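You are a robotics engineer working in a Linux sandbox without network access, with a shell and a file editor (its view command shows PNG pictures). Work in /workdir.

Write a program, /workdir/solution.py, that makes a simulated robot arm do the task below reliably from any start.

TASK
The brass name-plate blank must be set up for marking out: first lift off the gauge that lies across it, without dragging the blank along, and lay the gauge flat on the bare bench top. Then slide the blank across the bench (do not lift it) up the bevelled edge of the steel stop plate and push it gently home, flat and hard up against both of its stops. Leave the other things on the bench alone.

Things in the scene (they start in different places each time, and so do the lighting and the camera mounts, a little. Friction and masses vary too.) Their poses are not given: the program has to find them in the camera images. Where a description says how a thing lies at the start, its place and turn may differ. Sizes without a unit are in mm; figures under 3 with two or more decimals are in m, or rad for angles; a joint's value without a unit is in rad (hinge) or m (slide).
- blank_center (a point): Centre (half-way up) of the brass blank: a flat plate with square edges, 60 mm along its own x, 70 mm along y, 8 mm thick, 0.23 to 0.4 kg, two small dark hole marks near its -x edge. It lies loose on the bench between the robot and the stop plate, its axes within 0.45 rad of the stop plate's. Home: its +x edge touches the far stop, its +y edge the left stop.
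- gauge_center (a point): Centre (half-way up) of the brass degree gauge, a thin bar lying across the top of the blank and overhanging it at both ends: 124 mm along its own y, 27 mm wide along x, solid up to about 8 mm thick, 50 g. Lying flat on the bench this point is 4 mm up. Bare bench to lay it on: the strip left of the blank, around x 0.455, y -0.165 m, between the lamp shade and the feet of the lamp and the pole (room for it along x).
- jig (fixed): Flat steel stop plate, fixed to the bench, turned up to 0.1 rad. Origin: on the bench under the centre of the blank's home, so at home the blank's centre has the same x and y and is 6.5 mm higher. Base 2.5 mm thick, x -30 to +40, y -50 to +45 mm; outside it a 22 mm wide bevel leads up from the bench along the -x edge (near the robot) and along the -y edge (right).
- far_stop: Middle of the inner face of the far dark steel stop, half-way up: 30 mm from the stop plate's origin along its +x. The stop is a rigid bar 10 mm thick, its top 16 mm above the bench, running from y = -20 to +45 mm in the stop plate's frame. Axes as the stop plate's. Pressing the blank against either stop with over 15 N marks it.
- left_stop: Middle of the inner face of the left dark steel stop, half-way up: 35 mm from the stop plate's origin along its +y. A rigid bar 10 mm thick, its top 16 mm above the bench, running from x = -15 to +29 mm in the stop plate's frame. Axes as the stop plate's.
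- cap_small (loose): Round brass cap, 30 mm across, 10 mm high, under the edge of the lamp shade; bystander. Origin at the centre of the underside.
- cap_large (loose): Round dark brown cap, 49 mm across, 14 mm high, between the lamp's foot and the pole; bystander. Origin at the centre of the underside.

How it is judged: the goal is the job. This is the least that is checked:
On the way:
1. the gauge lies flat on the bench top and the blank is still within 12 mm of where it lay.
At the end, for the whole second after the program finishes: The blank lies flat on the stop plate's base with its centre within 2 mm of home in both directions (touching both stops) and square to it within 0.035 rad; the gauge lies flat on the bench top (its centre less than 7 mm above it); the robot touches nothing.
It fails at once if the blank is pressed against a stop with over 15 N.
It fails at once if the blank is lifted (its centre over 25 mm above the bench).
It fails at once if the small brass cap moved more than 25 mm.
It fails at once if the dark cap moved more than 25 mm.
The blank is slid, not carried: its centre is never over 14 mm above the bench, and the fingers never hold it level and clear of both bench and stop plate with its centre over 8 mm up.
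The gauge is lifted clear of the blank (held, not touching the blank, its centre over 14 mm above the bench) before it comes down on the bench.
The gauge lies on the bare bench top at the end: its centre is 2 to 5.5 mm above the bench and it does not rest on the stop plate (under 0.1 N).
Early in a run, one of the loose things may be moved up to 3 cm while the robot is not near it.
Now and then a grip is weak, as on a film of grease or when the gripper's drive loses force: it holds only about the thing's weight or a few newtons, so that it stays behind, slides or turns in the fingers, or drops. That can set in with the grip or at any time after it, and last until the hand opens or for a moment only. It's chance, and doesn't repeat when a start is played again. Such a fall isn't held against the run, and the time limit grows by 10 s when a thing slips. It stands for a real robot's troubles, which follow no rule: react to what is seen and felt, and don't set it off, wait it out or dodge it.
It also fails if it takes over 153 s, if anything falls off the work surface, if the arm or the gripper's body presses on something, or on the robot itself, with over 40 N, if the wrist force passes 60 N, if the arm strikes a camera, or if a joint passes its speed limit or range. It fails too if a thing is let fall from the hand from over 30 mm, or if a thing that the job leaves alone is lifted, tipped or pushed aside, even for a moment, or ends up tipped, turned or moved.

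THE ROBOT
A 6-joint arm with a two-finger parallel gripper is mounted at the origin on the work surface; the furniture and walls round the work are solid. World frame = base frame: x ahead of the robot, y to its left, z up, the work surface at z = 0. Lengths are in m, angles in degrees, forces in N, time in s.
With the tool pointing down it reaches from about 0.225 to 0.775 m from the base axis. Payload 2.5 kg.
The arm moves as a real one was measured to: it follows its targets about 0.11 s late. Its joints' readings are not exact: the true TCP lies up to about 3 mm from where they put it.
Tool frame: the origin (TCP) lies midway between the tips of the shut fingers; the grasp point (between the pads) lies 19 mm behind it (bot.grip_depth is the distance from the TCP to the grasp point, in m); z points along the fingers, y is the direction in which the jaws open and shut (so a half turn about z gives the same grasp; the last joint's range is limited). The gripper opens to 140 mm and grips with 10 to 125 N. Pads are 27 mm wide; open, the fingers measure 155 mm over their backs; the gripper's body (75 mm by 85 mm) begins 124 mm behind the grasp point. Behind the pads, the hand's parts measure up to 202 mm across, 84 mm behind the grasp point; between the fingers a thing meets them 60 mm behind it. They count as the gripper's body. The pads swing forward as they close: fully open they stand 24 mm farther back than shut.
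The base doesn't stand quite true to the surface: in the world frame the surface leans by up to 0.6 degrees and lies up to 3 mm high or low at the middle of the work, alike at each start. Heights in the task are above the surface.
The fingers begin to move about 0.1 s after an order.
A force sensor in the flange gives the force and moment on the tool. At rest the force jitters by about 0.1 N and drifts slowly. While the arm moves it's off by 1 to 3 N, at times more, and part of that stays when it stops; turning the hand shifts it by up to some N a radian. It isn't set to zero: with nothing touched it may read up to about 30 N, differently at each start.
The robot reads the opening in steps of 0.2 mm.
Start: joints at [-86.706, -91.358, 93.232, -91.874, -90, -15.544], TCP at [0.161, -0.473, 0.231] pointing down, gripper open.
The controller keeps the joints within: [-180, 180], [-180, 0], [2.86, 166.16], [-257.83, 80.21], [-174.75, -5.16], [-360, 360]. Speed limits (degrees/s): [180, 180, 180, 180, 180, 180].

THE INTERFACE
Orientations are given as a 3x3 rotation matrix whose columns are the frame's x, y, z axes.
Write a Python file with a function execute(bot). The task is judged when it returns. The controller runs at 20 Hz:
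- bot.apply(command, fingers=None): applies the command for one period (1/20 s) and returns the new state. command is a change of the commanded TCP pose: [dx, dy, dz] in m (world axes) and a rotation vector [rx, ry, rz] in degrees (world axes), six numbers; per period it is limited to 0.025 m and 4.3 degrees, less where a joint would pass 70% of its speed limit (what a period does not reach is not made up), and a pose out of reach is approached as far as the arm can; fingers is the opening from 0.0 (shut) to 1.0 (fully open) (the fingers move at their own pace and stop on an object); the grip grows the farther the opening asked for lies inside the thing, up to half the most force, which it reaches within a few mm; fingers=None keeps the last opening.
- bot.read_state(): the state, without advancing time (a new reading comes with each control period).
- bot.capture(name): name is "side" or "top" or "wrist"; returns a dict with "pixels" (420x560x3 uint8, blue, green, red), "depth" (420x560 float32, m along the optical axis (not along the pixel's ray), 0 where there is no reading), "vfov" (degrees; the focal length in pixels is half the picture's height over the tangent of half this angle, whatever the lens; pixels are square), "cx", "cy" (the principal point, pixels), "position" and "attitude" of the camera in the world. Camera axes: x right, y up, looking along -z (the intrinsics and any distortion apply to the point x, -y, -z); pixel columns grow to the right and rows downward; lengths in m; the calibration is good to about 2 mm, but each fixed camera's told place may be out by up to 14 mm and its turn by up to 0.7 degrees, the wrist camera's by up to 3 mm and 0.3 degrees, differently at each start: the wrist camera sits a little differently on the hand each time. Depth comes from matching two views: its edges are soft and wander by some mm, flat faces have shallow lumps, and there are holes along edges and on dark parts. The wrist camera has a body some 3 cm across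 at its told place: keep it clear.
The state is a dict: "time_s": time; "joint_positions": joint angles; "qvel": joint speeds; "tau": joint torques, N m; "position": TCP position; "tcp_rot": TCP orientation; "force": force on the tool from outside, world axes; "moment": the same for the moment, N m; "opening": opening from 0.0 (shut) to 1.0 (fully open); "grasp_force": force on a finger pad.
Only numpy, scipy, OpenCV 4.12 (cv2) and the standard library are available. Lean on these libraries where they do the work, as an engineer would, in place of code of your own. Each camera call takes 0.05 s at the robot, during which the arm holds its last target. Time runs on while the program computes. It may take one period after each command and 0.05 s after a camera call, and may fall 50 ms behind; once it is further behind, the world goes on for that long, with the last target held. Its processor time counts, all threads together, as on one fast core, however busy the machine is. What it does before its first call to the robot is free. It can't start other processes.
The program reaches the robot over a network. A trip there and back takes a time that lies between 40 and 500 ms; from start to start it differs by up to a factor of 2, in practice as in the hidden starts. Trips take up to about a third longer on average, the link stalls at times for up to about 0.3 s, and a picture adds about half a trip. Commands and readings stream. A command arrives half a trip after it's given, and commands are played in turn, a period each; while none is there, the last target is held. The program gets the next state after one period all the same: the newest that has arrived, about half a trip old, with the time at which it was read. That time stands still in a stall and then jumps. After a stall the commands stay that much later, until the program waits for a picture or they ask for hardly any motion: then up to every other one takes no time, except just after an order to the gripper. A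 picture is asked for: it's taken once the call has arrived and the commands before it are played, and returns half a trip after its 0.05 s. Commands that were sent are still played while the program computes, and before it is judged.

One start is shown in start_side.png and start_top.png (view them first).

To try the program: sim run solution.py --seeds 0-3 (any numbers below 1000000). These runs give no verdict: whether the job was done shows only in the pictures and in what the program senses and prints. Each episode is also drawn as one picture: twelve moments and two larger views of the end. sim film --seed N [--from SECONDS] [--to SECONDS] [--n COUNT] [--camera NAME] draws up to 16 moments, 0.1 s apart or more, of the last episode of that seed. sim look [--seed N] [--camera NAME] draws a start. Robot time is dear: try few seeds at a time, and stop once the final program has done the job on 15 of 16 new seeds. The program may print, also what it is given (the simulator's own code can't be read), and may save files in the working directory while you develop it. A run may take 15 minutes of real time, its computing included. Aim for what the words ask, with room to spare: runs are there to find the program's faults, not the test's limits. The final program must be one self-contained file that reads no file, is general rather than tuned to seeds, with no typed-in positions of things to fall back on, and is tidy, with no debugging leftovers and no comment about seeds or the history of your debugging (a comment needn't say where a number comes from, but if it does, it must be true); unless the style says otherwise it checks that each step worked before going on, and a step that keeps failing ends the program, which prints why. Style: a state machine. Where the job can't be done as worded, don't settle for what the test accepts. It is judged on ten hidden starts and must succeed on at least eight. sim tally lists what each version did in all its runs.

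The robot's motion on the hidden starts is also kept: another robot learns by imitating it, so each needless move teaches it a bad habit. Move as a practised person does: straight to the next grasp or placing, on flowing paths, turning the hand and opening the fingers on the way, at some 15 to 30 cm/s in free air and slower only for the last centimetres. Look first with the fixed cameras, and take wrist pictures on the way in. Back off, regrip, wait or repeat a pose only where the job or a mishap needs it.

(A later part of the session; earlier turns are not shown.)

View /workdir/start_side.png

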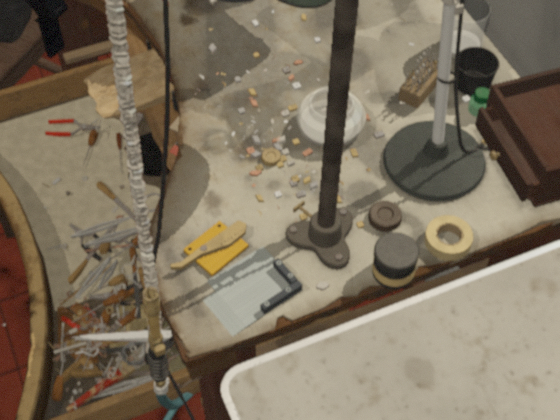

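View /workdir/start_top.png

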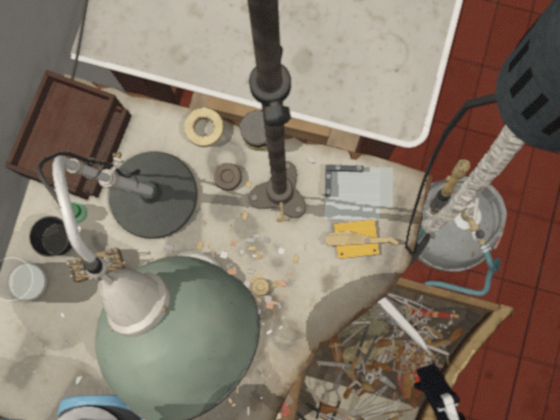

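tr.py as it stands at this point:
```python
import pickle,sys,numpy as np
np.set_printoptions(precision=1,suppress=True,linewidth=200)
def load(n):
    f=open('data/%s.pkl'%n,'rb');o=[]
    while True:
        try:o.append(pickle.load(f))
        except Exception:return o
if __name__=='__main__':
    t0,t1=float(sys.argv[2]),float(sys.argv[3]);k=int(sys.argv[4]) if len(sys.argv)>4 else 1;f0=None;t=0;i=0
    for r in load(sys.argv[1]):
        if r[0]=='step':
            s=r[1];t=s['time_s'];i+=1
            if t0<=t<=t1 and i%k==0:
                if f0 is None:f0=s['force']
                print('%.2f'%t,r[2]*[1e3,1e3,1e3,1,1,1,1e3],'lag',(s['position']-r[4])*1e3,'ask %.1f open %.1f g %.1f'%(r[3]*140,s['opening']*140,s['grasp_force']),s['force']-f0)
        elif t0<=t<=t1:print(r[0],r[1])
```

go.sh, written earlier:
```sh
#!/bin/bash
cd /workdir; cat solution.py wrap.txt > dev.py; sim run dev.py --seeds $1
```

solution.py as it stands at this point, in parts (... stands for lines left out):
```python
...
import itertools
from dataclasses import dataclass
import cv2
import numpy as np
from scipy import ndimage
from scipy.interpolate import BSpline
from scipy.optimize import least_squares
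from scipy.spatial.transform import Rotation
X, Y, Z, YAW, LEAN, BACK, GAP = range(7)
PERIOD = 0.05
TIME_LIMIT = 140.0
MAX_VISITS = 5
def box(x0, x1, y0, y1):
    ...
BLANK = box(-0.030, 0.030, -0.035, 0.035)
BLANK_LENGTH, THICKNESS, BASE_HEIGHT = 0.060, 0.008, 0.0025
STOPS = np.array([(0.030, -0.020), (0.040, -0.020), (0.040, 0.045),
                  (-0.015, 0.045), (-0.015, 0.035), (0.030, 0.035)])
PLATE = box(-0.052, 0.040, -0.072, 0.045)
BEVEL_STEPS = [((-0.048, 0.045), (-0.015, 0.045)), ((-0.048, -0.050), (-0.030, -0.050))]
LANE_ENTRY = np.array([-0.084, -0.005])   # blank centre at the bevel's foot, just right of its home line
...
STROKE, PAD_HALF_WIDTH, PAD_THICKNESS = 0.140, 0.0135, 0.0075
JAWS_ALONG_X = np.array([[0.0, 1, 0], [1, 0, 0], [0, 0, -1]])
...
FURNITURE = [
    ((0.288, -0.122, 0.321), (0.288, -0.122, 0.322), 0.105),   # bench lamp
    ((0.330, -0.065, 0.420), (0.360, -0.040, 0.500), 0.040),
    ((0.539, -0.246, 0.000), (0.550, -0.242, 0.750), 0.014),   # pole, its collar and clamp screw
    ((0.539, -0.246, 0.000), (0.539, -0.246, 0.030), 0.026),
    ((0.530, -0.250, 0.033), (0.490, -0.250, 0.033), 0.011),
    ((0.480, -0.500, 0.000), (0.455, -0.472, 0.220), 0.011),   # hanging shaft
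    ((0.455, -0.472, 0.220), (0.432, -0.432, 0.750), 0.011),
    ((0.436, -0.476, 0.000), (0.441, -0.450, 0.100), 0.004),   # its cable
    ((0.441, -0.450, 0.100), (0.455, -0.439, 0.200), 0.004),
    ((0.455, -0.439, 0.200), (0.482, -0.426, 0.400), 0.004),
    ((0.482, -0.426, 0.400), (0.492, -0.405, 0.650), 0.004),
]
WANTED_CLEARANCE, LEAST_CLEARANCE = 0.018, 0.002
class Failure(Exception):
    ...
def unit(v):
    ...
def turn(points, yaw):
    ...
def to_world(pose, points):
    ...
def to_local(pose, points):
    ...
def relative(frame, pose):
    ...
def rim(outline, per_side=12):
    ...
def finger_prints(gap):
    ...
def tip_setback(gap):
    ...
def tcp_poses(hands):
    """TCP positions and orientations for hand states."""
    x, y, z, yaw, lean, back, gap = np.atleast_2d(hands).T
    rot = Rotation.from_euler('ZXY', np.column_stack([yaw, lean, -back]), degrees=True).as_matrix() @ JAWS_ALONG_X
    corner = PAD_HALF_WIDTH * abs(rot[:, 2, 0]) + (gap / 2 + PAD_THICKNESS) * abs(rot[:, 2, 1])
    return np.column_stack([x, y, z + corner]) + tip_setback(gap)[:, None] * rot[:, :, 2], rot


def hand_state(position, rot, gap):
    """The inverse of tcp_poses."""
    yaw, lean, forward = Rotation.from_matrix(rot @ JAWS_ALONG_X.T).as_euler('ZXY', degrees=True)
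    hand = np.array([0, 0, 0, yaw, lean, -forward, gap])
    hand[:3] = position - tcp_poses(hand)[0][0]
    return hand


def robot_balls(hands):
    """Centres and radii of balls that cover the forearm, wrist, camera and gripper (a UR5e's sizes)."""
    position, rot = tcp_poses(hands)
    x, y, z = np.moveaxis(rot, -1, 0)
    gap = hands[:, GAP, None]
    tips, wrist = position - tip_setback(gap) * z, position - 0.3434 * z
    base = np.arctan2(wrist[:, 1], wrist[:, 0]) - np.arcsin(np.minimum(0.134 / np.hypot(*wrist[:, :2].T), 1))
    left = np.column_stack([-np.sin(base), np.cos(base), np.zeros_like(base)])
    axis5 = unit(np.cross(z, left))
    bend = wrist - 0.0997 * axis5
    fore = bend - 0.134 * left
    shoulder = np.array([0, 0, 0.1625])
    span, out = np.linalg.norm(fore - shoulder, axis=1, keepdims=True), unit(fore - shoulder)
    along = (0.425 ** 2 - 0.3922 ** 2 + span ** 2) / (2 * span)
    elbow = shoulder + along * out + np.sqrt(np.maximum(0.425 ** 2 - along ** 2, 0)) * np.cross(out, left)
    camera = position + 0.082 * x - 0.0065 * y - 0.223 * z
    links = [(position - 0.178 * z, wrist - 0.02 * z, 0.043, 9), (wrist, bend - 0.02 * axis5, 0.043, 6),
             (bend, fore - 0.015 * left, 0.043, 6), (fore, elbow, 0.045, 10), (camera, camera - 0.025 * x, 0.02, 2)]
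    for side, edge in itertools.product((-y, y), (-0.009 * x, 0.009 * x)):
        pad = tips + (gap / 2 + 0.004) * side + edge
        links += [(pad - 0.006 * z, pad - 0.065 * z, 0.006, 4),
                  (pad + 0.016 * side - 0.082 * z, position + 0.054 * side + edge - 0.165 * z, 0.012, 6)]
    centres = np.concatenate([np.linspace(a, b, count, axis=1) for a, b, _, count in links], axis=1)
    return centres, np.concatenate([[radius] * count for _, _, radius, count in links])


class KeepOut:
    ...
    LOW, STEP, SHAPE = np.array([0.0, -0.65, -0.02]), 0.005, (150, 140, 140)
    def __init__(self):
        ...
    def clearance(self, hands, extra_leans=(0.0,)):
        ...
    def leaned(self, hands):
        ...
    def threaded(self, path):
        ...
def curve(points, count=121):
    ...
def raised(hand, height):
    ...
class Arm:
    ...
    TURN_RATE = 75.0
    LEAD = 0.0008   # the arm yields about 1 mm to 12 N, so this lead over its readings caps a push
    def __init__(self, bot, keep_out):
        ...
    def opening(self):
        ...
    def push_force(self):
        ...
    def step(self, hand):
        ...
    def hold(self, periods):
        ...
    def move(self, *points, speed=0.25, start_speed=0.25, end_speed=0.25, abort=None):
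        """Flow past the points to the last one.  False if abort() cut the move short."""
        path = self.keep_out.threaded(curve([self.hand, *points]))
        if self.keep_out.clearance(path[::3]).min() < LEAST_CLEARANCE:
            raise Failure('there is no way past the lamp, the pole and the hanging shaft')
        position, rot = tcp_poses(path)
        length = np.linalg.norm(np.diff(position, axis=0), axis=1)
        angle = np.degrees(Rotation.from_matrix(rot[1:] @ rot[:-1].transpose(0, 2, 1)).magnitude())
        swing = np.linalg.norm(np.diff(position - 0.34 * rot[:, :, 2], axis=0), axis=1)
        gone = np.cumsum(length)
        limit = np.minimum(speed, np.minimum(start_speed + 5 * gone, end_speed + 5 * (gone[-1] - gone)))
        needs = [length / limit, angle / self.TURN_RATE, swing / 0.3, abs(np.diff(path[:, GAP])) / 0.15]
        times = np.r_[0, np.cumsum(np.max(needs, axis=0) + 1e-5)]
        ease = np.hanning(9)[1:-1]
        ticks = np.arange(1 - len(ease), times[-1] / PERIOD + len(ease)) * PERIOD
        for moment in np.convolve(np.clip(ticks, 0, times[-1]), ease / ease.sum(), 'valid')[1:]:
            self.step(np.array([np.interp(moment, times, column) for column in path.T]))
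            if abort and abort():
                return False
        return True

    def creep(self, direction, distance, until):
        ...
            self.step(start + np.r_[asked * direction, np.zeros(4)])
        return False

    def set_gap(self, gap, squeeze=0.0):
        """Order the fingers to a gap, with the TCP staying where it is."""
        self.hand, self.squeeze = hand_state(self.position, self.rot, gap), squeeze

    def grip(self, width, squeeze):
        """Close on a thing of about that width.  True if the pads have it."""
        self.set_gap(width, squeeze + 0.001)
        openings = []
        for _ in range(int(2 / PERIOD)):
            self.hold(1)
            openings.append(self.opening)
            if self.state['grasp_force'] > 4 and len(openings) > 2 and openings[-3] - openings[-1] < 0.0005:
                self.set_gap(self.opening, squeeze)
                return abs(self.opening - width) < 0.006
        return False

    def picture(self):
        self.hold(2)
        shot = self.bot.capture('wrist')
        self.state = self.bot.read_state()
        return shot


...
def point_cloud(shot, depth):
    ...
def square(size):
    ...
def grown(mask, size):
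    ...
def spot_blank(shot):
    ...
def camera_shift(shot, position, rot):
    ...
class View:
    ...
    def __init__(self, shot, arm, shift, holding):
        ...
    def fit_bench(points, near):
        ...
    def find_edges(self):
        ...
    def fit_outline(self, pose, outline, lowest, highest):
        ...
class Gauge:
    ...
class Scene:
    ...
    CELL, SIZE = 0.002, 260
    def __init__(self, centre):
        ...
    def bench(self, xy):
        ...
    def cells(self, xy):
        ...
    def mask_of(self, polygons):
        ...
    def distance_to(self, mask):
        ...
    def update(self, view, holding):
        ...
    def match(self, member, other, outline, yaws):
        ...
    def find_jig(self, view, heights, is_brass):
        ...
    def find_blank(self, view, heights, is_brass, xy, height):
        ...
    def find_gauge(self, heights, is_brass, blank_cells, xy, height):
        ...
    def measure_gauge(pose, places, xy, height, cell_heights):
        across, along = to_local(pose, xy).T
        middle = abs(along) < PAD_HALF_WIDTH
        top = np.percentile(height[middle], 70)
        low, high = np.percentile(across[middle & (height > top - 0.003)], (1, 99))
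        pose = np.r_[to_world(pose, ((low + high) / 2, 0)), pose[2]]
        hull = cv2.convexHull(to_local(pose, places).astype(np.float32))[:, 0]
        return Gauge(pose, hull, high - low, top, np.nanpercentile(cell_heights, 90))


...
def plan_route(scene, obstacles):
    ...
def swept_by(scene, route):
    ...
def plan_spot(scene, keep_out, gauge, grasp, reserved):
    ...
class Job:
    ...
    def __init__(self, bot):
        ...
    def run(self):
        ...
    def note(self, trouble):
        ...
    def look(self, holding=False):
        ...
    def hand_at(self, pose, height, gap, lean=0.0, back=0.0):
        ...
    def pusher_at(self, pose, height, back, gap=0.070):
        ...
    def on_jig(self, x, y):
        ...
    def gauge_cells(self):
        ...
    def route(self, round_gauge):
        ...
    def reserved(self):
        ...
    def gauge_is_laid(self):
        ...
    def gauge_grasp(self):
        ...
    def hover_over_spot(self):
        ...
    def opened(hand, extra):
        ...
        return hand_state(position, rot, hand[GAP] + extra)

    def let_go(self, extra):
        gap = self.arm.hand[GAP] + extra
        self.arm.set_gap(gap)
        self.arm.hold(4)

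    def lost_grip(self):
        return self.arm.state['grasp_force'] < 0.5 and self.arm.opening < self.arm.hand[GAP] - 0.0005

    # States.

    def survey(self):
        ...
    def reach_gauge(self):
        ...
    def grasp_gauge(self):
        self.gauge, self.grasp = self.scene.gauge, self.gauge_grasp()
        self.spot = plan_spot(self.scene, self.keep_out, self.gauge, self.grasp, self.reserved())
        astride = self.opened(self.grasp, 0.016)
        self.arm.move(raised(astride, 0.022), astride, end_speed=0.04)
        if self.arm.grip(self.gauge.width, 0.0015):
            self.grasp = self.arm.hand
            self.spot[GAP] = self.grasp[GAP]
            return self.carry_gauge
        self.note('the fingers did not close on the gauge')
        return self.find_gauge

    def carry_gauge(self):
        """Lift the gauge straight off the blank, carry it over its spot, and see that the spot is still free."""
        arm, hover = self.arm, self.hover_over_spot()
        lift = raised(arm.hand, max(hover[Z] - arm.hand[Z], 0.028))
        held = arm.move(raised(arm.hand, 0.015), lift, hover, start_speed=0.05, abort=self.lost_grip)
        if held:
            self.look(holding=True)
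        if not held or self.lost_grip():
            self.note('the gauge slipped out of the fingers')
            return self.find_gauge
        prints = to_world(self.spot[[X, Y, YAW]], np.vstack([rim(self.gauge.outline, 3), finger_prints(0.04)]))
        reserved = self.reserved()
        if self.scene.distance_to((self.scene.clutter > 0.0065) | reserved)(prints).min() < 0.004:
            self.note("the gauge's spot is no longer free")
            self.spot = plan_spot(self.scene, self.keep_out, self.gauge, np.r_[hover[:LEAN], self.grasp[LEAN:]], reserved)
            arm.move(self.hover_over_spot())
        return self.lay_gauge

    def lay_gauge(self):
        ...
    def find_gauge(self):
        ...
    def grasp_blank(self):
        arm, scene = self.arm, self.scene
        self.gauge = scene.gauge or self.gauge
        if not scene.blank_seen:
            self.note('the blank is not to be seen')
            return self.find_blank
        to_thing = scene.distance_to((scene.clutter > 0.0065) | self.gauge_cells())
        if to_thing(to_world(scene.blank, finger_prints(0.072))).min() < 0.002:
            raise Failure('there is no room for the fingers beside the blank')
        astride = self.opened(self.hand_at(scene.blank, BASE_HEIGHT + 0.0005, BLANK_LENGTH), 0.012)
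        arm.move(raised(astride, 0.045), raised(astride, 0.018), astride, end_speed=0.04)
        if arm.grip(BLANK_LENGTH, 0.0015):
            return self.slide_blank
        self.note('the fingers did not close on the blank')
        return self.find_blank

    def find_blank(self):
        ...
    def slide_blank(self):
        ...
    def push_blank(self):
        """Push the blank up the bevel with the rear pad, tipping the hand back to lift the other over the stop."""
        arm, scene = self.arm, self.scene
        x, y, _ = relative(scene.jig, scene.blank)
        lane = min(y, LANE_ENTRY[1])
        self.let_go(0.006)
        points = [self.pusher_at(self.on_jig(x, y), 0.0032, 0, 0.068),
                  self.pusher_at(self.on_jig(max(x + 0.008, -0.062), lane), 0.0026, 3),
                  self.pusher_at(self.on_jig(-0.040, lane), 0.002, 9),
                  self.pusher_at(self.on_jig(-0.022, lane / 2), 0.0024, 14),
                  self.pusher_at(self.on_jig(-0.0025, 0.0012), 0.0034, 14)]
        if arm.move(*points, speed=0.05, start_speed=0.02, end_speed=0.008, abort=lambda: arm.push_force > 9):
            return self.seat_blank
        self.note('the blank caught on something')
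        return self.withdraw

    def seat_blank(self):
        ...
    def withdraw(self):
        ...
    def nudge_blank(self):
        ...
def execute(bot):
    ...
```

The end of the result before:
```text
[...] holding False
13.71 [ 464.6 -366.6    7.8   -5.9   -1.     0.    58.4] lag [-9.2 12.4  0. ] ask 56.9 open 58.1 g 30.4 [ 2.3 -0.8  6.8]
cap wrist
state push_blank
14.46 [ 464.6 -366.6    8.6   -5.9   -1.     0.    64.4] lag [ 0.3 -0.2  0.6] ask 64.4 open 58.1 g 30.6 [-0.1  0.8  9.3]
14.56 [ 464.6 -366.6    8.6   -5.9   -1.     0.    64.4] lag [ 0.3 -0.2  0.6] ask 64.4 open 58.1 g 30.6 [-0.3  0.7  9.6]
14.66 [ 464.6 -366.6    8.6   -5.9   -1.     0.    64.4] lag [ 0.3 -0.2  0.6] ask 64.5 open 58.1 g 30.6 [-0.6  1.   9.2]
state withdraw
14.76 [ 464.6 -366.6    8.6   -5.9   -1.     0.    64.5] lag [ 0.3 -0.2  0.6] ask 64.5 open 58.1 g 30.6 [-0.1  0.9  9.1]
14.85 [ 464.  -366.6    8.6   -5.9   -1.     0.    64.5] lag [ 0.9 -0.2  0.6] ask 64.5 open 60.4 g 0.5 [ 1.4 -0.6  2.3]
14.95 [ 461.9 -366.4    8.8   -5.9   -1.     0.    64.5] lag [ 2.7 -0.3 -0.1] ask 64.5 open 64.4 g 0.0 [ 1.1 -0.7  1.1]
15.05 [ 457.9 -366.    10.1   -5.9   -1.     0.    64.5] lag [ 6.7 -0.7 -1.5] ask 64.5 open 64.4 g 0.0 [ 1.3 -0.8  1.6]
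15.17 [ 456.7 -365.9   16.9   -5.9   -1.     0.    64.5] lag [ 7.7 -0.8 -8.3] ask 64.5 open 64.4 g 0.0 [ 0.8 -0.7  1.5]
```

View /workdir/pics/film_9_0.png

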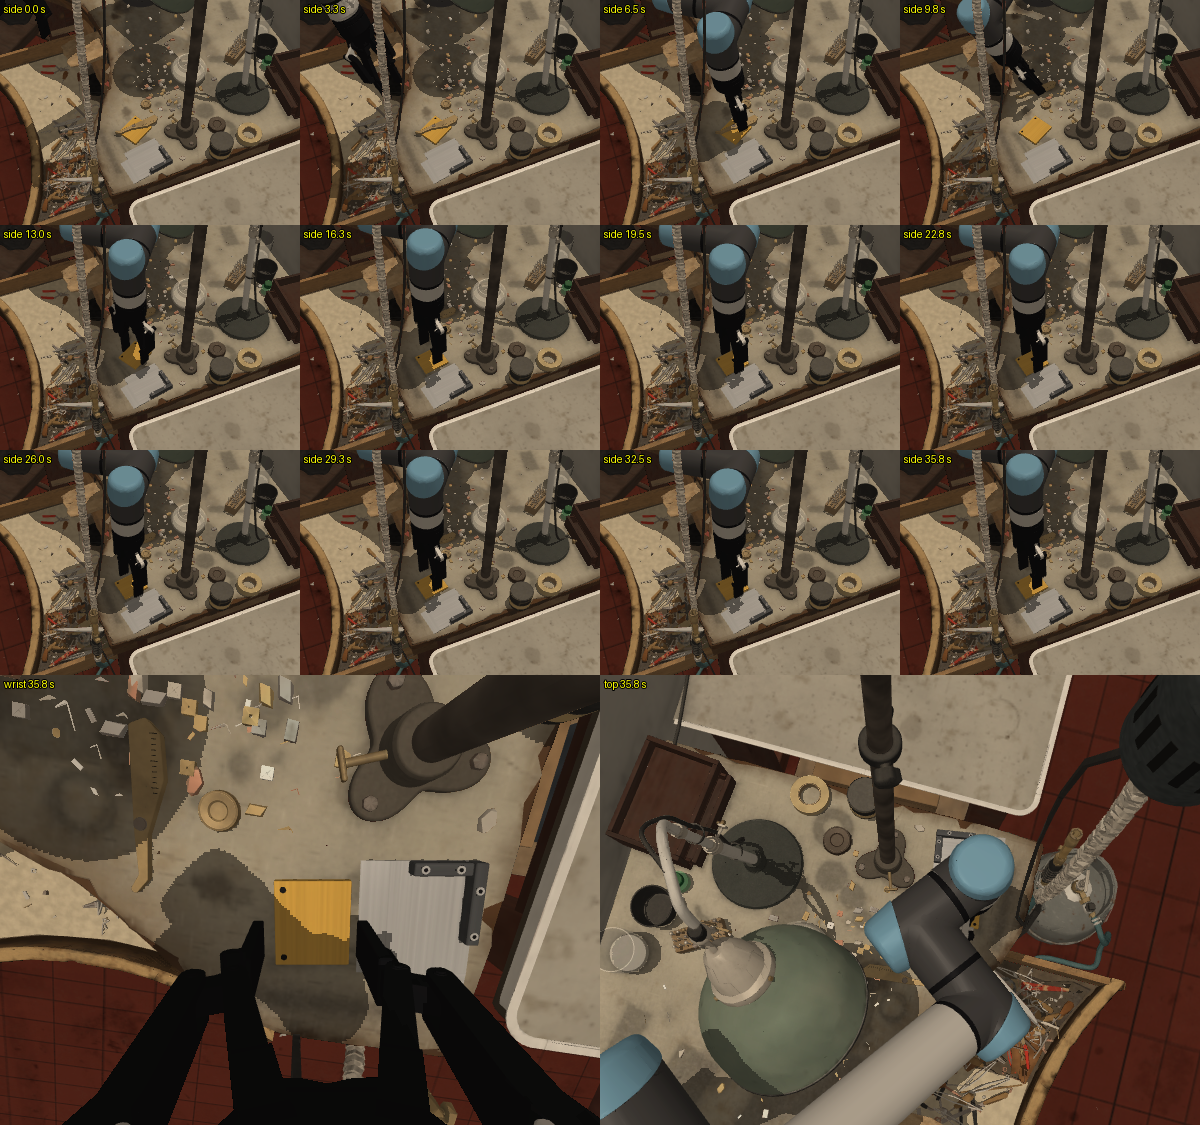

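```bash
cd /workdir; python - <<'E'
s=open('solution.py').read()
def rep(a,b):
    global s
    assert s.count(a)==1,a
    s=s.replace(a,b)
rep('''        if self.keep_out.clearance(path[::3]).min() < LEAST_CLEARANCE:
            raise Failure('there is no way past the lamp, the pole and the hanging shaft')
        position, rot''','''        position, rot''')
rep('''        ease = np.hanning(9)[1:-1]
        ticks = np.arange(1 - len(ease), times[-1] / PERIOD + len(ease)) * PERIOD
        for moment in np.convolve(np.clip(ticks, 0, times[-1]), ease / ease.sum(), 'valid')[1:]:
            self.step(np.array([np.interp(moment, times, column) for column in path.T]))
''','''        ease = np.hanning(9)[1:-1] / 4
        ticks = np.arange(2 - len(ease), times[-1] / PERIOD + len(ease)) * PERIOD
        hands = np.column_stack([np.convolve(np.interp(ticks, times, column), ease, 'valid') for column in path.T])
        if self.keep_out.clearance(hands).min() < LEAST_CLEARANCE:
            raise Failure('there is no way past the lamp, the pole and the hanging shaft')
        for hand in hands:
            self.step(hand)
''')
i=s.index("    def grip(self");j=s.index("    def picture")
s=s[:i]+'''    def grip(self, width, squeeze):
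        """Close on a thing of that width.  True if the pads have it."""
        self.set_gap(width, squeeze)
        for _ in range(int(1.5 / PERIOD)):
            self.hold(1)
            if self.state['grasp_force'] > 6 and self.opening < width + 0.003:
                return True
        return False

    def is_empty(self):
        """The fingers have reached the opening asked for, so nothing is between them."""
        return self.state['grasp_force'] < 0.5 and self.opening < self.hand[GAP] - self.squeeze + 0.0003

'''+s[j:]
i=s.index("    def lost_grip");j=s.index("    # States.")
s=s[:i]+s[j:]
s=s.replace("self.lost_grip","arm.is_empty")
rep('''        if self.arm.grip(self.gauge.width, 0.0015):
            self.grasp = self.arm.hand
            self.spot[GAP] = self.grasp[GAP]
''','''        if self.arm.grip(self.gauge.width, 0.003):
''')
rep("return Gauge(pose, hull, high - low,","return Gauge(pose, hull, high - low + 0.001,")
rep("arm.grip(BLANK_LENGTH, 0.0015)","arm.grip(BLANK_LENGTH, 0.0017)")
rep('''        if arm.move(*points, speed=0.05, start_speed=0.02, end_speed=0.008, abort=lambda: arm.push_force > 9):
''','''        if arm.move(*points, speed=0.05, start_speed=0.02, end_speed=0.008,
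                    abort=lambda: arm.opening > BLANK_LENGTH + 0.003 and arm.push_force > 9):
''')
open('solution.py','w').write(s)
E
./go.sh 0; python tr.py r296803 14 30 2
```

```text
seed 0: ran (33.7 s, 0.63 s of it while the program computed)
  peaks (forces smoothed over 0.04 s; joint_speed as a share of its limit): {'wrist_N': 6.63, 'joint_speed': 0.4}
  printed:
      0.0 survey [ 161.5 -473.2  255.  -161.2   -0.     0.   139.9]
    log r296803
          jig [ 546.8 -369.9   -4.9] blank True [-98.4  13.2  21. ] [8.6 8.4 8.6 8.9] gauge (array([ 450.7, -329. ,  -11.4]), array([22.4, 16. , 16.6])) cpu 0.12
      3.2 reach_gauge [ 350.4 -403.9  120.   -65.    24.     0.    50. ]
          jig [ 548.3 -370.3   -6. ] blank True [-98.6  10.8  22.1] [8.6 8.4 8.4 8.6] gauge (array([ 450.8, -331.2,  -12.3]), array([20.5, 16. , 16.7])) cpu 0.09
      5.2 grasp_gauge [ 450.7 -329.2   60.2  -11.4    7.     0.    46.4]
      6.6 carry_gauge [ 450.8 -331.2   14.3  -12.3    7.     0.    20.5]
          jig [ 548.3 -370.3   -6. ] blank True [-98.6  11.6  22.2] [8.1 8.1 8.2 8.2] gauge False cpu 0.08
      8.3 lay_gauge [ 346.8 -259.2   49.   -15.    23.     0.    20.5]
          jig [ 548.  -370.1   -6.1] blank True [-98.2  10.8  21.2] [8.  8.2 8.4 8.2] gauge (array([ 347.2, -258.9,  -13.5]), array([22. ,  8.2,  8.8])) cpu 0.10
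     11.3 grasp_blank [ 414.8 -317.3   73.9    5.3    4.     0.    76. ]
     12.8 slide_blank [ 451.5 -348.9    7.7   15.1    1.    -0.    60. ]
          jig [ 549.  -370.7   -5.2] blank True [-85.4  -3.8  -0.6] [8.5 8.4 8.1 8.2] gauge (array([ 347.2, -260.3,  -13.3]), array([23.4,  8.2,  8.9])) cpu 0.10
     14.2 push_blank [ 463.9 -366.2    7.9   -6.1   -1.     0.    60. ]
     16.9 seat_blank [ 550.6 -369.6    8.4   -5.2    0.    14.    70. ]
     30.7 withdraw [ 554.3 -368.4    8.4   -5.2    0.    14.    70. ]
          jig [ 547.9 -371.7   -6. ] blank True [0.4 0.8 1.1] [10.5 10.6 10.8 10.7] gauge None cpu 0.09
    The blank is home: seen 0.4 mm, 0.8 mm and 1.1 degrees from it.
seed 0 drawn, picture: /workdir/pics/film_10_0.png
1 run
14.28 [ 463.9 -366.1    8.7   -6.1   -1.     0.    66. ] lag [ 0.2 -0.1  0.3] ask 66.0 open 58.9 g 17.1 [0. 0. 0.]
14.43 [ 463.9 -366.1    8.7   -6.1   -1.     0.    66. ] lag [ 0.2 -0.1  0.3] ask 66.0 open 58.9 g 17.1 [ 0.2 -0.1 -0.1]
14.53 [ 463.9 -366.1    8.7   -6.1   -1.     0.    66. ] lag [ 0.2 -0.1  0.3] ask 66.0 open 58.9 g 17.1 [-0.  -0.1  0.3]
14.63 [ 464.2 -366.2    8.6   -6.    -1.     0.    66.1] lag [-0.1 -0.   0.4] ask 66.3 open 58.9 g 17.1 [ 0.1 -0.4  0. ]
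14.68 [ 465.6 -366.5    8.5   -5.8   -1.     0.1   66.6] lag [-1.5  0.3  0.5] ask 67.0 open 58.9 g 17.1 [ 0.   0.1 -0.1]
14.82 [ 468.9 -367.1    8.3   -5.6   -1.     0.3   67.5] lag [-4.9  0.9  0.4] ask 67.9 open 66.1 g 0.0 [ 1.3 -1.2 -4.8]
14.92 [ 473.3 -367.8    8.1   -5.3   -1.     0.8   68.2] lag [-9.4  1.7  0.4] ask 68.6 open 66.1 g 0.0 [ 1.4 -1.6 -4.9]
15.02 [ 478.2 -368.5    7.9   -5.3   -1.     1.3   68.8] lag [-13.9   2.3   0.2] ask 69.0 open 66.2 g 0.0 [ 0.8 -1.5 -5. ]
15.13 [ 483.1 -369.2    7.8   -5.2   -1.     2.    69.2] lag [-16.8   2.6  -0.3] ask 69.4 open 66.9 g 0.0 [ 0.5 -1.6 -4.8]
15.22 [ 488.  -369.8    7.7   -5.2   -1.     2.8   69.6] lag [-18.6   2.6  -0.8] ask 69.7 open 67.7 g 0.5 [ 1.3 -1.6 -3.8]
15.32 [ 492.8 -370.4    7.6   -5.2   -1.     3.7   69.8] lag [-19.1   2.5  -1.4] ask 69.9 open 68.4 g 0.5 [ 0.4 -1.6 -4.6]
15.42 [ 497.7 -370.9    7.4   -5.2   -1.     4.8   69.9] lag [-19.6   2.4  -1.9] ask 70.0 open 68.9 g 0.2 [ 0.8 -2.1 -4.7]
15.53 [ 502.5 -371.3    7.3   -5.2   -1.     6.    70. ] lag [-19.2   2.1  -2.4] ask 70.0 open 69.4 g 0.4 [ 0.8 -2.4 -5.3]
15.62 [ 507.3 -371.7    7.2   -5.2   -1.     7.3   70. ] lag [-19.2   1.8  -2.8] ask 70.0 open 69.7 g 0.4 [ 2.4 -1.4 -4.9]
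15.71 [ 512.1 -371.9    7.2   -5.2   -0.9    8.7   70. ] lag [-19.9   1.6  -3.3] ask 70.0 open 69.7 g 0.3 [ 2.3 -1.2 -4. ]
15.82 [ 516.9 -372.     7.2   -5.2   -0.7   10.    70. ] lag [-19.1   1.   -3.5] ask 70.0 open 69.9 g 0.3 [ 0.8 -2.  -5.4]
15.93 [ 521.7 -371.9    7.2   -5.2   -0.5   11.3   70. ] lag [-18.7   0.5  -3.6] ask 70.0 open 70.1 g 0.2 [ 1.8 -1.  -6. ]
16.01 [ 526.5 -371.7    7.4   -5.2   -0.3   12.4   70. ] lag [-19.9  -0.   -3.9] ask 70.0 open 70.1 g 0.2 [ 1.1 -1.6 -5.3]
16.12 [ 531.4 -371.3    7.5   -5.2   -0.2   13.1   70. ] lag [-19.1  -0.6  -3.5] ask 70.0 open 70.1 g 0.2 [ 1.4 -1.8 -6.6]
16.23 [ 536.3 -370.9    7.7   -5.2   -0.1   13.5   70. ] lag [-18.8  -1.   -2.9] ask 70.0 open 70.1 g 0.2 [ 1.4 -1.7 -6. ]
16.33 [ 541.  -370.5    8.    -5.2   -0.    13.8   70. ] lag [-18.6  -1.4  -2.3] ask 70.0 open 70.1 g 0.3 [ 0.7 -2.  -5.6]
16.40 [ 544.9 -370.2    8.1   -5.2   -0.    13.9   70. ] lag [-19.3  -1.6  -2.1] ask 70.0 open 70.1 g 0.2 [ 0.8 -2.5 -6.3]
16.51 [ 547.5 -369.9    8.3   -5.2   -0.    14.    70. ] lag [-17.2  -1.5  -1.5] ask 70.0 open 70.1 g 0.3 [ 1.8 -1.4 -6.1]
16.62 [ 549.1 -369.8    8.3   -5.2   -0.    14.    70. ] lag [-13.6  -1.2  -1. ] ask 70.0 open 70.1 g 0.2 [ 1.3 -2.2 -6.7]
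16.73 [ 550.  -369.7    8.4   -5.2   -0.    14.    70. ] lag [-9.8 -0.9 -0.7] ask 70.0 open 70.1 g 0.2 [ 1.6 -1.5 -7.2]
16.82 [ 550.5 -369.6    8.4   -5.2   -0.    14.    70. ] lag [-6.6 -0.6 -0.4] ask 70.0 open 70.1 g 0.2 [ 2.2 -2.2 -6.5]
16.93 [ 550.6 -369.6    8.4   -5.2   -0.    14.    70. ] lag [-3.9 -0.4 -0.2] ask 70.0 open 70.1 g 0.2 [ 2.5 -2.9 -6.7]
state seat_blank
17.02 [ 550.6 -369.6    8.4   -5.2    0.    14.    70. ] lag [-2.  -0.2 -0.1] ask 70.0 open 70.1 g 0.2 [ 1.6 -2.7 -6. ]
17.12 [ 550.6 -369.6    8.4   -5.2    0.    14.    70. ] lag [-1.  -0.1 -0.1] ask 70.0 open 70.1 g 0.2 [ 1.9 -2.2 -5.8]
17.22 [ 550.6 -369.6    8.4   -5.2    0.    14.    70. ] lag [-0.4 -0.1 -0. ] ask 70.0 open 70.1 g 0.2 [ 1.7 -2.3 -6.4]
17.28 [ 550.9 -369.5    8.4   -5.2    0.    14.    70. ] lag [-0.5 -0.1 -0. ] ask 70.0 open 70.1 g 0.2 [ 1.8 -2.2 -6.3]
17.43 [ 551.2 -369.5    8.4   -5.2    0.    14.    70. ] lag [-0.7 -0.2 -0. ] ask 70.0 open 70.1 g 0.2 [ 1.6 -2.7 -6.5]
17.52 [ 551.3 -369.4    8.4   -5.2    0.    14.    70. ] lag [-0.8 -0.2 -0. ] ask 70.0 open 70.1 g 0.2 [ 1.4 -2.6 -6.3]
17.62 [ 551.3 -369.4    8.4   -5.2    0.    14.    70. ] lag [-0.7 -0.2 -0. ] ask 70.0 open 70.1 g 0.2 [ 1.5 -2.7 -6.8]
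17.73 [ 551.4 -369.4    8.4   -5.2    0.    14.    70. ] lag [-0.5 -0.2 -0. ] ask 70.0 open 70.1 g 0.2 [ 1.3 -2.3 -6.9]
17.82 [ 551.6 -369.4    8.4   -5.2    0.    14.    70. ] lag [-0.5 -0.2 -0. ] ask 70.0 open 70.1 g 0.2 [ 1.5 -2.4 -6.5]
17.93 [ 551.9 -369.3    8.4   -5.2    0.    14.    70. ] lag [-0.7 -0.2 -0. ] ask 70.0 open 70.1 g 0.2 [ 1.4 -2.1 -6.4]
18.02 [ 552.  -369.3    8.4   -5.2    0.    14.    70. ] lag [-0.7 -0.2 -0. ] ask 70.0 open 70.1 g 0.2 [ 1.6 -2.1 -6.2]
18.12 [ 552.  -369.3    8.4   -5.2    0.    14.    70. ] lag [-0.7 -0.2 -0. ] ask 70.0 open 70.1 g 0.2 [ 1.4 -2.  -6.5]
18.23 [ 552.1 -369.2    8.4   -5.2    0.    14.    70. ] lag [-0.5 -0.2 -0. ] ask 70.0 open 70.1 g 0.2 [ 1.2 -2.7 -6.7]
18.32 [ 552.3 -369.2    8.4   -5.2    0.    14.    70. ] lag [-0.5 -0.2 -0. ] ask 70.0 open 70.1 g 0.2 [ 1.5 -2.7 -6.6]
18.43 [ 552.5 -369.1    8.4   -5.2    0.    14.    70. ] lag [-0.6 -0.2 -0. ] ask 70.0 open 70.1 g 0.2 [ 1.4 -2.6 -6.4]
18.52 [ 552.7 -369.1    8.4   -5.2    0.    14.    70. ] lag [-0.7 -0.2 -0. ] ask 70.0 open 70.1 g 0.2 [ 1.4 -2.8 -6.3]
18.62 [ 552.7 -369.1    8.4   -5.2    0.    14.    70. ] lag [-0.7 -0.2 -0. ] ask 70.0 open 70.1 g 0.3 [ 1.2 -2.7 -7. ]
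18.73 [ 552.8 -369.1    8.4   -5.2    0.    14.    70. ] lag [-0.6 -0.2 -0. ] ask 70.0 open 70.1 g 0.4 [ 1.1 -2.4 -6.5]
18.82 [ 552.9 -369.     8.4   -5.2    0.    14.    70. ] lag [-0.6 -0.2 -0. ] ask 70.0 open 70.1 g 0.4 [ 1.1 -3.  -6.7]
18.93 [ 553.1 -369.     8.4   -5.2    0.    14.    70. ] lag [-0.6 -0.3 -0. ] ask 70.0 open 70.1 g 0.4 [ 1.2 -3.1 -6.8]
19.01 [ 553.3 -369.     8.4   -5.2    0.    14.    70. ] lag [-0.7 -0.3 -0. ] ask 70.0 open 70.1 g 0.4 [ 1.  -3.1 -7. ]
19.12 [ 553.3 -368.9    8.4   -5.2    0.    14.    70. ] lag [-0.7 -0.3 -0. ] ask 70.0 open 70.1 g 0.4 [ 1.4 -3.  -6.4]
19.23 [ 553.4 -368.9    8.4   -5.2    0.    14.    70. ] lag [-0.6 -0.3 -0. ] ask 70.0 open 70.1 g 0.4 [ 1.4 -3.  -6.4]
19.32 [ 553.5 -368.9    8.4   -5.2    0.    14.    70. ] lag [-0.6 -0.3 -0. ] ask 70.0 open 70.1 g 0.5 [ 1.1 -2.8 -6.9]
19.42 [ 553.7 -368.8    8.4   -5.2    0.    14.    70. ] lag [-0.6 -0.3 -0. ] ask 70.0 open 70.1 g 0.6 [ 0.8 -3.4 -6.5]
19.52 [ 553.8 -368.8    8.4   -5.2    0.    14.    70. ] lag [-0.7 -0.3 -0. ] ask 70.0 open 70.1 g 0.6 [ 1.  -3.6 -6.8]
19.62 [ 553.9 -368.8    8.4   -5.2    0.    14.    70. ] lag [-0.7 -0.4 -0. ] ask 70.0 open 70.1 g 0.7 [ 0.8 -3.2 -6.8]
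19.72 [ 553.9 -368.8    8.4   -5.2    0.    14.    70. ] lag [-0.6 -0.4 -0. ] ask 70.0 open 70.1 g 0.9 [ 0.1 -3.5 -6. ]
19.82 [ 554.  -368.8    8.4   -5.2    0.    14.    70. ] lag [-0.6 -0.4 -0. ] ask 70.0 open 70.1 g 1.2 [-0.6 -3.8 -6.2]
19.91 [ 554.1 -368.7    8.4   -5.2    0.    14.    70. ] lag [-0.7 -0.5 -0. ] ask 70.0 open 70.1 g 1.4 [-0.8 -3.9 -6. ]
20.00 [ 554.1 -368.7    8.4   -5.2    0.    14.    70. ] lag [-0.7 -0.5 -0. ] ask 70.0 open 70.1 g 1.5 [-1.1 -3.8 -5.7]
20.11 [ 554.2 -368.7    8.4   -5.2    0.    14.    70. ] lag [-0.7 -0.5 -0. ] ask 70.0 open 70.1 g 1.7 [-1.1 -4.  -5.5]
20.23 [ 554.2 -368.7    8.4   -5.2    0.    14.    70. ] lag [-0.7 -0.5 -0. ] ask 70.0 open 70.1 g 1.9 [-2.  -3.7 -5.3]
20.32 [ 554.2 -368.7    8.4   -5.2    0.    14.    70. ] lag [-0.7 -0.5 -0. ] ask 70.0 open 70.1 g 2.1 [-2.1 -3.8 -5.1]
20.40 [ 554.3 -368.7    8.4   -5.2    0.    14.    70. ] lag [-0.7 -0.5 -0.1] ask 70.0 open 70.1 g 2.2 [-2.7 -4.1 -5. ]
20.50 [ 554.3 -368.7    8.4   -5.2    0.    14.    70. ] lag [-0.7 -0.5 -0.1] ask 70.0 open 70.1 g 2.3 [-2.3 -4.  -4.9]
20.62 [ 554.3 -368.7    8.4   -5.2    0.    14.    70. ] lag [-0.7 -0.5 -0.1] ask 70.0 open 70.1 g 2.5 [-2.8 -3.9 -4.9]
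20.73 [ 554.3 -368.7    8.4   -5.2    0.    14.    70. ] lag [-0.7 -0.5 -0.1] ask 70.0 open 70.1 g 2.6 [-3.2 -3.7 -4.7]
20.82 [ 554.3 -368.5    8.4   -5.2    0.    14.    70. ] lag [-0.7 -0.7 -0.1] ask 70.0 open 70.1 g 2.6 [-3.  -3.9 -4.5]
20.93 [ 554.3 -368.5    8.4   -5.2    0.    14.    70. ] lag [-0.7 -0.7 -0.1] ask 70.0 open 70.1 g 2.7 [-3.3 -3.7 -4.6]
21.01 [ 554.3 -368.5    8.4   -5.2    0.    14.    70. ] lag [-0.7 -0.7 -0.1] ask 70.0 open 70.1 g 2.7 [-3.5 -3.8 -4.5]
21.11 [ 554.3 -368.5    8.4   -5.2    0.    14.    70. ] lag [-0.7 -0.7 -0.1] ask 70.0 open 70.1 g 2.8 [-3.5 -4.3 -4.2]
21.23 [ 554.3 -368.5    8.4   -5.2    0.    14.    70. ] lag [-0.7 -0.7 -0. ] ask 70.0 open 70.1 g 2.7 [-3. -5. -5.]
21.32 [ 554.3 -368.4    8.4   -5.2    0.    14.    70. ] lag [-0.7 -0.7 -0. ] ask 70.0 open 70.1 g 2.6 [-3.3 -4.6 -5.4]
21.42 [ 554.3 -368.4    8.4   -5.2    0.    14.    70. ] lag [-0.7 -0.7 -0. ] ask 70.0 open 70.1 g 2.6 [-3.5 -4.7 -4.9]
21.52 [ 554.3 -368.4    8.4   -5.2    0.    14.    70. ] lag [-0.7 -0.7 -0. ] ask 70.0 open 70.1 g 2.6 [-3.2 -4.5 -4.9]
21.61 [ 554.3 -368.4    8.4   -5.2    0.    14.    70. ] lag [-0.7 -0.7 -0. ] ask 70.0 open 70.1 g 2.6 [-3.4 -4.9 -5.1]
21.72 [ 554.3 -368.4    8.4   -5.2    0.    14.    70. ] lag [-0.7 -0.7 -0. ] ask 70.0 open 70.1 g 2.6 [-2.8 -5.  -5. ]
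21.80 [ 554.3 -368.4    8.4   -5.2    0.    14.    70. ] lag [-0.7 -0.7 -0. ] ask 70.0 open 70.1 g 2.6 [-3.1 -5.1 -5.1]
21.92 [ 554.3 -368.4    8.4   -5.2    0.    14.    70. ] lag [-0.7 -0.8 -0. ] ask 70.0 open 70.1 g 2.6 [-3.3 -5.1 -4.8]
22.02 [ 554.3 -368.4    8.4   -5.2    0.    14.    70. ] lag [-0.7 -0.8 -0. ] ask 70.0 open 70.1 g 2.6 [-3.  -5.1 -5. ]
22.12 [ 554.3 -368.4    8.4   -5.2    0.    14.    70. ] lag [-0.7 -0.7 -0. ] ask 70.0 open 70.1 g 2.6 [-3.3 -5.1 -5. ]
22.23 [ 554.3 -368.4    8.4   -5.2    0.    14.    70. ] lag [-0.7 -0.7 -0. ] ask 70.0 open 70.1 g 2.6 [-3.2 -5.  -5.2]
22.32 [ 554.3 -368.4    8.4   -5.2    0.    14.    70. ] lag [-0.7 -0.7 -0. ] ask 70.0 open 70.1 g 2.6 [-3.2 -5.  -5. ]
22.42 [ 554.3 -368.4    8.4   -5.2    0.    14.    70. ] lag [-0.7 -0.7 -0. ] ask 70.0 open 70.1 g 2.6 [-3.1 -5.2 -5. ]
22.52 [ 554.3 -368.4    8.4   -5.2    0.    14.    70. ] lag [-0.7 -0.8 -0. ] ask 70.0 open 70.1 g 2.6 [-3.1 -5.2 -5.2]
22.62 [ 554.3 -368.4    8.4   -5.2    0.    14.    70. ] lag [-0.7 -0.8 -0. ] ask 70.0 open 70.1 g 2.6 [-3.  -5.2 -5.1]
22.70 [ 554.3 -368.4    8.4   -5.2    0.    14.    70. ] lag [-0.7 -0.8 -0. ] ask 70.0 open 70.1 g 2.6 [-3.2 -5.  -5.3]
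22.82 [ 554.3 -368.4    8.4   -5.2    0.    14.    70. ] lag [-0.7 -0.8 -0. ] ask 70.0 open 70.1 g 2.6 [-2.9 -4.8 -5.5]
22.91 [ 554.3 -368.4    8.4   -5.2    0.    14.    70. ] lag [-0.7 -0.8 -0. ] ask 70.0 open 70.1 g 2.6 [-3.3 -4.9 -5.3]
23.00 [ 554.3 -368.4    8.4   -5.2    0.    14.    70. ] lag [-0.7 -0.7 -0. ] ask 70.0 open 70.1 g 2.6 [-3.  -5.2 -5.1]
23.12 [ 554.3 -368.4    8.4   -5.2    0.    14.    70. ] lag [-0.7 -0.8 -0. ] ask 70.0 open 70.1 g 2.6 [-2.9 -5.2 -5.2]
23.21 [ 554.3 -368.4    8.4   -5.2    0.    14.    70. ] lag [-0.7 -0.7 -0. ] ask 70.0 open 70.1 g 2.6 [-3.  -5.2 -5.3]
23.32 [ 554.3 -368.4    8.4   -5.2    0.    14.    70. ] lag [-0.7 -0.7 -0. ] ask 70.0 open 70.1 g 2.6 [-3.1 -5.1 -5. ]
23.43 [ 554.3 -368.4    8.4   -5.2    0.    14.    70. ] lag [-0.7 -0.8 -0. ] ask 70.0 open 70.1 g 2.6 [-2.8 -5.3 -5.1]
23.52 [ 554.3 -368.4    8.4   -5.2    0.    14.    70. ] lag [-0.7 -0.8 -0. ] ask 70.0 open 70.1 g 2.6 [-3.2 -5.1 -4.9]
23.63 [ 554.3 -368.4    8.4   -5.2    0.    14.    70. ] lag [-0.7 -0.7 -0. ] ask 70.0 open 70.1 g 2.6 [-3.1 -5.4 -5.1]
23.72 [ 554.3 -368.4    8.4   -5.2    0.    14.    70. ] lag [-0.7 -0.8 -0. ] ask 70.0 open 70.1 g 2.6 [-3.3 -4.9 -5.2]
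23.81 [ 554.3 -368.4    8.4   -5.2    0.    14.    70. ] lag [-0.7 -0.8 -0. ] ask 70.0 open 70.1 g 2.6 [-3.4 -5.2 -5.1]
23.93 [ 554.3 -368.4    8.4   -5.2    0.    14.    70. ] lag [-0.7 -0.8 -0. ] ask 70.0 open 70.1 g 2.6 [-3.1 -5.3 -5.3]
24.02 [ 554.3 -368.4    8.4   -5.2    0.    14.    70. ] lag [-0.7 -0.8 -0. ] ask 70.0 open 70.1 g 2.6 [-3.4 -5.  -5.4]
24.06 [ 554.3 -368.4    8.4   -5.2    0.    14.    70. ] lag [-0.7 -0.8 -0. ] ask 70.0 open 70.1 g 2.6 [-3.2 -5.4 -5.3]
24.06 [ 554.3 -368.4    8.4   -5.2    0.    14.    70. ] lag [-0.7 -0.8 -0. ] ask 70.0 open 70.1 g 2.6 [-3.2 -5.4 -5.3]
24.31 [ 554.3 -368.4    8.4   -5.2    0.    14.    70. ] lag [-0.7 -0.7 -0. ] ask 70.0 open 70.1 g 2.5 [-3.3 -5.4 -5.3]
24.41 [ 554.3 -368.4    8.4   -5.2    0.    14.    70. ] lag [-0.7 -0.8 -0. ] ask 70.0 open 70.1 g 2.5 [-3.3 -5.  -5.1]
24.51 [ 554.3 -368.4    8.4   -5.2    0.    14.    70. ] lag [-0.7 -0.8 -0. ] ask 70.0 open 70.1 g 2.5 [-3.1 -5.6 -5. ]
24.62 [ 554.3 -368.4    8.4   -5.2    0.    14.    70. ] lag [-0.7 -0.7 -0. ] ask 70.0 open 70.1 g 2.5 [-2.8 -5.5 -5.1]
24.72 [ 554.3 -368.4    8.4   -5.2    0.    14.    70. ] lag [-0.7 -0.8 -0. ] ask 70.0 open 70.1 g 2.5 [-3.2 -5.4 -5.4]
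24.81 [ 554.3 -368.4    8.4   -5.2    0.    14.    70. ] lag [-0.7 -0.8 -0. ] ask 70.0 open 70.1 g 2.5 [-3.4 -5.3 -5.2]
24.93 [ 554.3 -368.4    8.4   -5.2    0.    14.    70. ] lag [-0.7 -0.8 -0. ] ask 70.0 open 70.1 g 2.5 [-3.3 -5.2 -5.2]
25.02 [ 554.3 -368.4    8.4   -5.2    0.    14.    70. ] lag [-0.7 -0.7 -0. ] ask 70.0 open 70.1 g 2.5 [-3.2 -4.9 -5. ]
25.12 [ 554.3 -368.4    8.4   -5.2    0.    14.    70. ] lag [-0.7 -0.7 -0. ] ask 70.0 open 70.1 g 2.5 [-3.3 -5.7 -5. ]
25.21 [ 554.3 -368.4    8.4   -5.2    0.    14.    70. ] lag [-0.7 -0.7 -0.1] ask 70.0 open 70.1 g 2.5 [-3.2 -5.1 -4.8]
25.29 [ 554.3 -368.4    8.4   -5.2    0.    14.    70. ] lag [-0.7 -0.7 -0. ] ask 70.0 open 70.1 g 2.5 [-3.  -5.3 -4.9]
25.42 [ 554.3 -368.4    8.4   -5.2    0.    14.    70. ] lag [-0.7 -0.8 -0. ] ask 70.0 open 70.1 g 2.5 [-3.  -5.3 -5.2]
25.53 [ 554.3 -368.4    8.4   -5.2    0.    14.    70. ] lag [-0.7 -0.8 -0. ] ask 70.0 open 70.1 g 2.5 [-3.4 -5.1 -4.9]
25.59 [ 554.3 -368.4    8.4   -5.2    0.    14.    70. ] lag [-0.7 -0.8 -0. ] ask 70.0 open 70.1 g 2.5 [-3.  -5.2 -4.8]
25.72 [ 554.3 -368.4    8.4   -5.2    0.    14.    70. ] lag [-0.7 -0.8 -0. ] ask 70.0 open 70.1 g 2.5 [-3.4 -4.9 -5.4]
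25.82 [ 554.3 -368.4    8.4   -5.2    0.    14.    70. ] lag [-0.7 -0.8 -0. ] ask 70.0 open 70.1 g 2.5 [-3.4 -5.4 -5.4]
25.90 [ 554.3 -368.4    8.4   -5.2    0.    14.    70. ] lag [-0.7 -0.8 -0. ] ask 70.0 open 70.1 g 2.5 [-3.2 -5.1 -5. ]
26.03 [ 554.3 -368.4    8.4   -5.2    0.    14.    70. ] lag [-0.7 -0.8 -0. ] ask 70.0 open 70.1 g 2.5 [-3.1 -5.4 -5. ]
26.12 [ 554.3 -368.4    8.4   -5.2    0.    14.    70. ] lag [-0.7 -0.8 -0. ] ask 70.0 open 70.1 g 2.5 [-3.1 -5.3 -5.3]
26.21 [ 554.3 -368.4    8.4   -5.2    0.    14.    70. ] lag [-0.7 -0.7 -0. ] ask 70.0 open 70.1 g 2.5 [-3.2 -5.4 -5.1]
26.32 [ 554.3 -368.4    8.4   -5.2    0.    14.    70. ] lag [-0.7 -0.8 -0. ] ask 70.0 open 70.1 g 2.5 [-3.4 -5.4 -5.2]
26.40 [ 554.3 -368.4    8.4   -5.2    0.    14.    70. ] lag [-0.7 -0.8 -0. ] ask 70.0 open 70.1 g 2.5 [-3.2 -5.2 -5.1]
26.52 [ 554.3 -368.4    8.4   -5.2    0.    14.    70. ] lag [-0.7 -0.8 -0. ] ask 70.0 open 70.1 g 2.5 [-3.4 -5.2 -5.2]
26.62 [ 554.3 -368.4    8.4   -5.2    0.    14.    70. ] lag [-0.7 -0.7 -0. ] ask 70.0 open 70.1 g 2.5 [-2.8 -5.8 -5. ]
26.73 [ 554.3 -368.4    8.4   -5.2    0.    14.    70. ] lag [-0.7 -0.8 -0. ] ask 70.0 open 70.1 g 2.5 [-3.1 -5.3 -5.2]
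26.83 [ 554.3 -368.4    8.4   -5.2    0.    14.    70. ] lag [-0.7 -0.8 -0. ] ask 70.0 open 70.1 g 2.5 [-3.1 -5.3 -4.9]
26.92 [ 554.3 -368.4    8.4   -5.2    0.    14.    70. ] lag [-0.7 -0.8 -0. ] ask 70.0 open 70.1 g 2.5 [-3.1 -5.4 -5.3]
26.92 [ 554.3 -368.4    8.4   -5.2    0.    14.    70. ] lag [-0.7 -0.8 -0. ] ask 70.0 open 70.1 g 2.5 [-3.1 -5.4 -5.3]
27.12 [ 554.3 -368.4    8.4   -5.2    0.    14.    70. ] lag [-0.7 -0.8 -0. ] ask 70.0 open 70.1 g 2.5 [-3.1 -5.3 -5.6]
27.23 [ 554.3 -368.4    8.4   -5.2    0.    14.    70. ] lag [-0.7 -0.8 -0. ] ask 70.0 open 70.1 g 2.5 [-3.4 -5.2 -5.2]
27.28 [ 554.3 -368.4    8.4   -5.2    0.    14.    70. ] lag [-0.7 -0.8 -0. ] ask 70.0 open 70.1 g 2.5 [-3.4 -5.3 -5.2]
27.42 [ 554.3 -368.4    8.4   -5.2    0.    14.    70. ] lag [-0.7 -0.8 -0. ] ask 70.0 open 70.1 g 2.5 [-3.1 -5.4 -5. ]
27.52 [ 554.3 -368.4    8.4   -5.2    0.    14.    70. ] lag [-0.7 -0.7 -0. ] ask 70.0 open 70.1 g 2.5 [-3.1 -5.4 -5.3]
27.62 [ 554.3 -368.4    8.4   -5.2    0.    14.    70. ] lag [-0.7 -0.7 -0. ] ask 70.0 open 70.1 g 2.5 [-3.  -5.6 -5. ]
27.72 [ 554.3 -368.4    8.4   -5.2    0.    14.    70. ] lag [-0.7 -0.8 -0. ] ask 70.0 open 70.1 g 2.5 [-3.1 -5.4 -5.4]
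27.82 [ 554.3 -368.4    8.4   -5.2    0.    14.    70. ] lag [-0.7 -0.8 -0. ] ask 70.0 open 70.1 g 2.5 [-3.4 -5.5 -5.2]
27.91 [ 554.3 -368.4    8.4   -5.2    0.    14.    70. ] lag [-0.7 -0.8 -0. ] ask 70.0 open 70.1 g 2.5 [-3.2 -5.6 -5.2]
28.01 [ 554.3 -368.4    8.4   -5.2    0.    14.    70. ] lag [-0.7 -0.8 -0.1] ask 70.0 open 70.1 g 2.5 [-3.3 -5.9 -5.2]
28.12 [ 554.3 -368.4    8.4   -5.2    0.    14.    70. ] lag [-0.7 -0.7 -0. ] ask 70.0 open 70.1 g 2.5 [-2.9 -5.1 -5.5]
28.23 [ 554.3 -368.4    8.4   -5.2    0.    14.    70. ] lag [-0.7 -0.8 -0. ] ask 70.0 open 70.1 g 2.5 [-3.2 -5.4 -5.1]
28.30 [ 554.3 -368.4    8.4   -5.2    0.    14.    70. ] lag [-0.7 -0.8 -0. ] ask 70.0 open 70.1 g 2.5 [-3.2 -5.2 -5.2]
28.41 [ 554.3 -368.4    8.4   -5.2    0.    14.    70. ] lag [-0.7 -0.8 -0. ] ask 70.0 open 70.1 g 2.5 [-3.1 -5.4 -5.1]
28.42 [ 554.3 -368.4    8.4   -5.2    0.    14.    70. ] lag [-0.7 -0.7 -0. ] ask 70.0 open 70.1 g 2.5 [-3.5 -5.1 -4.9]
28.42 [ 554.3 -368.4    8.4   -5.2    0.    14.    70. ] lag [-0.7 -0.7 -0. ] ask 70.0 open 70.1 g 2.5 [-3.5 -5.1 -4.9]
28.73 [ 554.3 -368.4    8.4   -5.2    0.    14.    70. ] lag [-0.7 -0.7 -0. ] ask 70.0 open 70.1 g 2.5 [-3.3 -5.4 -5.1]
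28.82 [ 554.3 -368.4    8.4   -5.2    0.    14.    70. ] lag [-0.7 -0.8 -0. ] ask 70.0 open 70.1 g 2.5 [-3.1 -5.6 -5.4]
28.91 [ 554.3 -368.4    8.4   -5.2    0.    14.    70. ] lag [-0.7 -0.7 -0. ] ask 70.0 open 70.1 g 2.5 [-3.3 -5.3 -5.1]
29.02 [ 554.3 -368.4    8.4   -5.2    0.    14.    70. ] lag [-0.7 -0.8 -0. ] ask 70.0 open 70.1 g 2.5 [-3.3 -5.2 -5.2]
29.13 [ 554.3 -368.4    8.4   -5.2    0.    14.    70. ] lag [-0.7 -0.8 -0. ] ask 70.0 open 70.1 g 2.5 [-3.5 -5.5 -5. ]
29.21 [ 554.3 -368.4    8.4   -5.2    0.    14.    70. ] lag [-0.7 -0.8 -0. ] ask 70.0 open 70.1 g 2.5 [-3.  -5.2 -5.3]
29.32 [ 554.3 -368.4    8.4   -5.2    0.    14.    70. ] lag [-0.7 -0.8 -0. ] ask 70.0 open 70.1 g 2.5 [-3.  -5.6 -4.9]
29.43 [ 554.3 -368.4    8.4   -5.2    0.    14.    70. ] lag [-0.7 -0.8 -0. ] ask 70.0 open 70.1 g 2.5 [-3.2 -5.2 -5.2]
29.52 [ 554.3 -368.4    8.4   -5.2    0.    14.    70. ] lag [-0.7 -0.8 -0. ] ask 70.0 open 70.1 g 2.5 [-3.1 -5.4 -5.3]
29.62 [ 554.3 -368.4    8.4   -5.2    0.    14.    70. ] lag [-0.7 -0.7 -0. ] ask 70.0 open 70.1 g 2.5 [-3.  -5.2 -5.3]
29.71 [ 554.3 -368.4    8.4   -5.2    0.    14.    70. ] lag [-0.7 -0.8 -0. ] ask 70.0 open 70.1 g 2.5 [-3.1 -5.3 -5. ]
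29.82 [ 554.3 -368.4    8.4   -5.2    0.    14.    70. ] lag [-0.7 -0.8 -0. ] ask 70.0 open 70.1 g 2.5 [-3.3 -5.  -5.1]
29.93 [ 554.3 -368.4    8.4   -5.2    0.    14.    70. ] lag [-0.7 -0.8 -0. ] ask 70.0 open 70.1 g 2.5 [-3.1 -5.4 -5.3]
```

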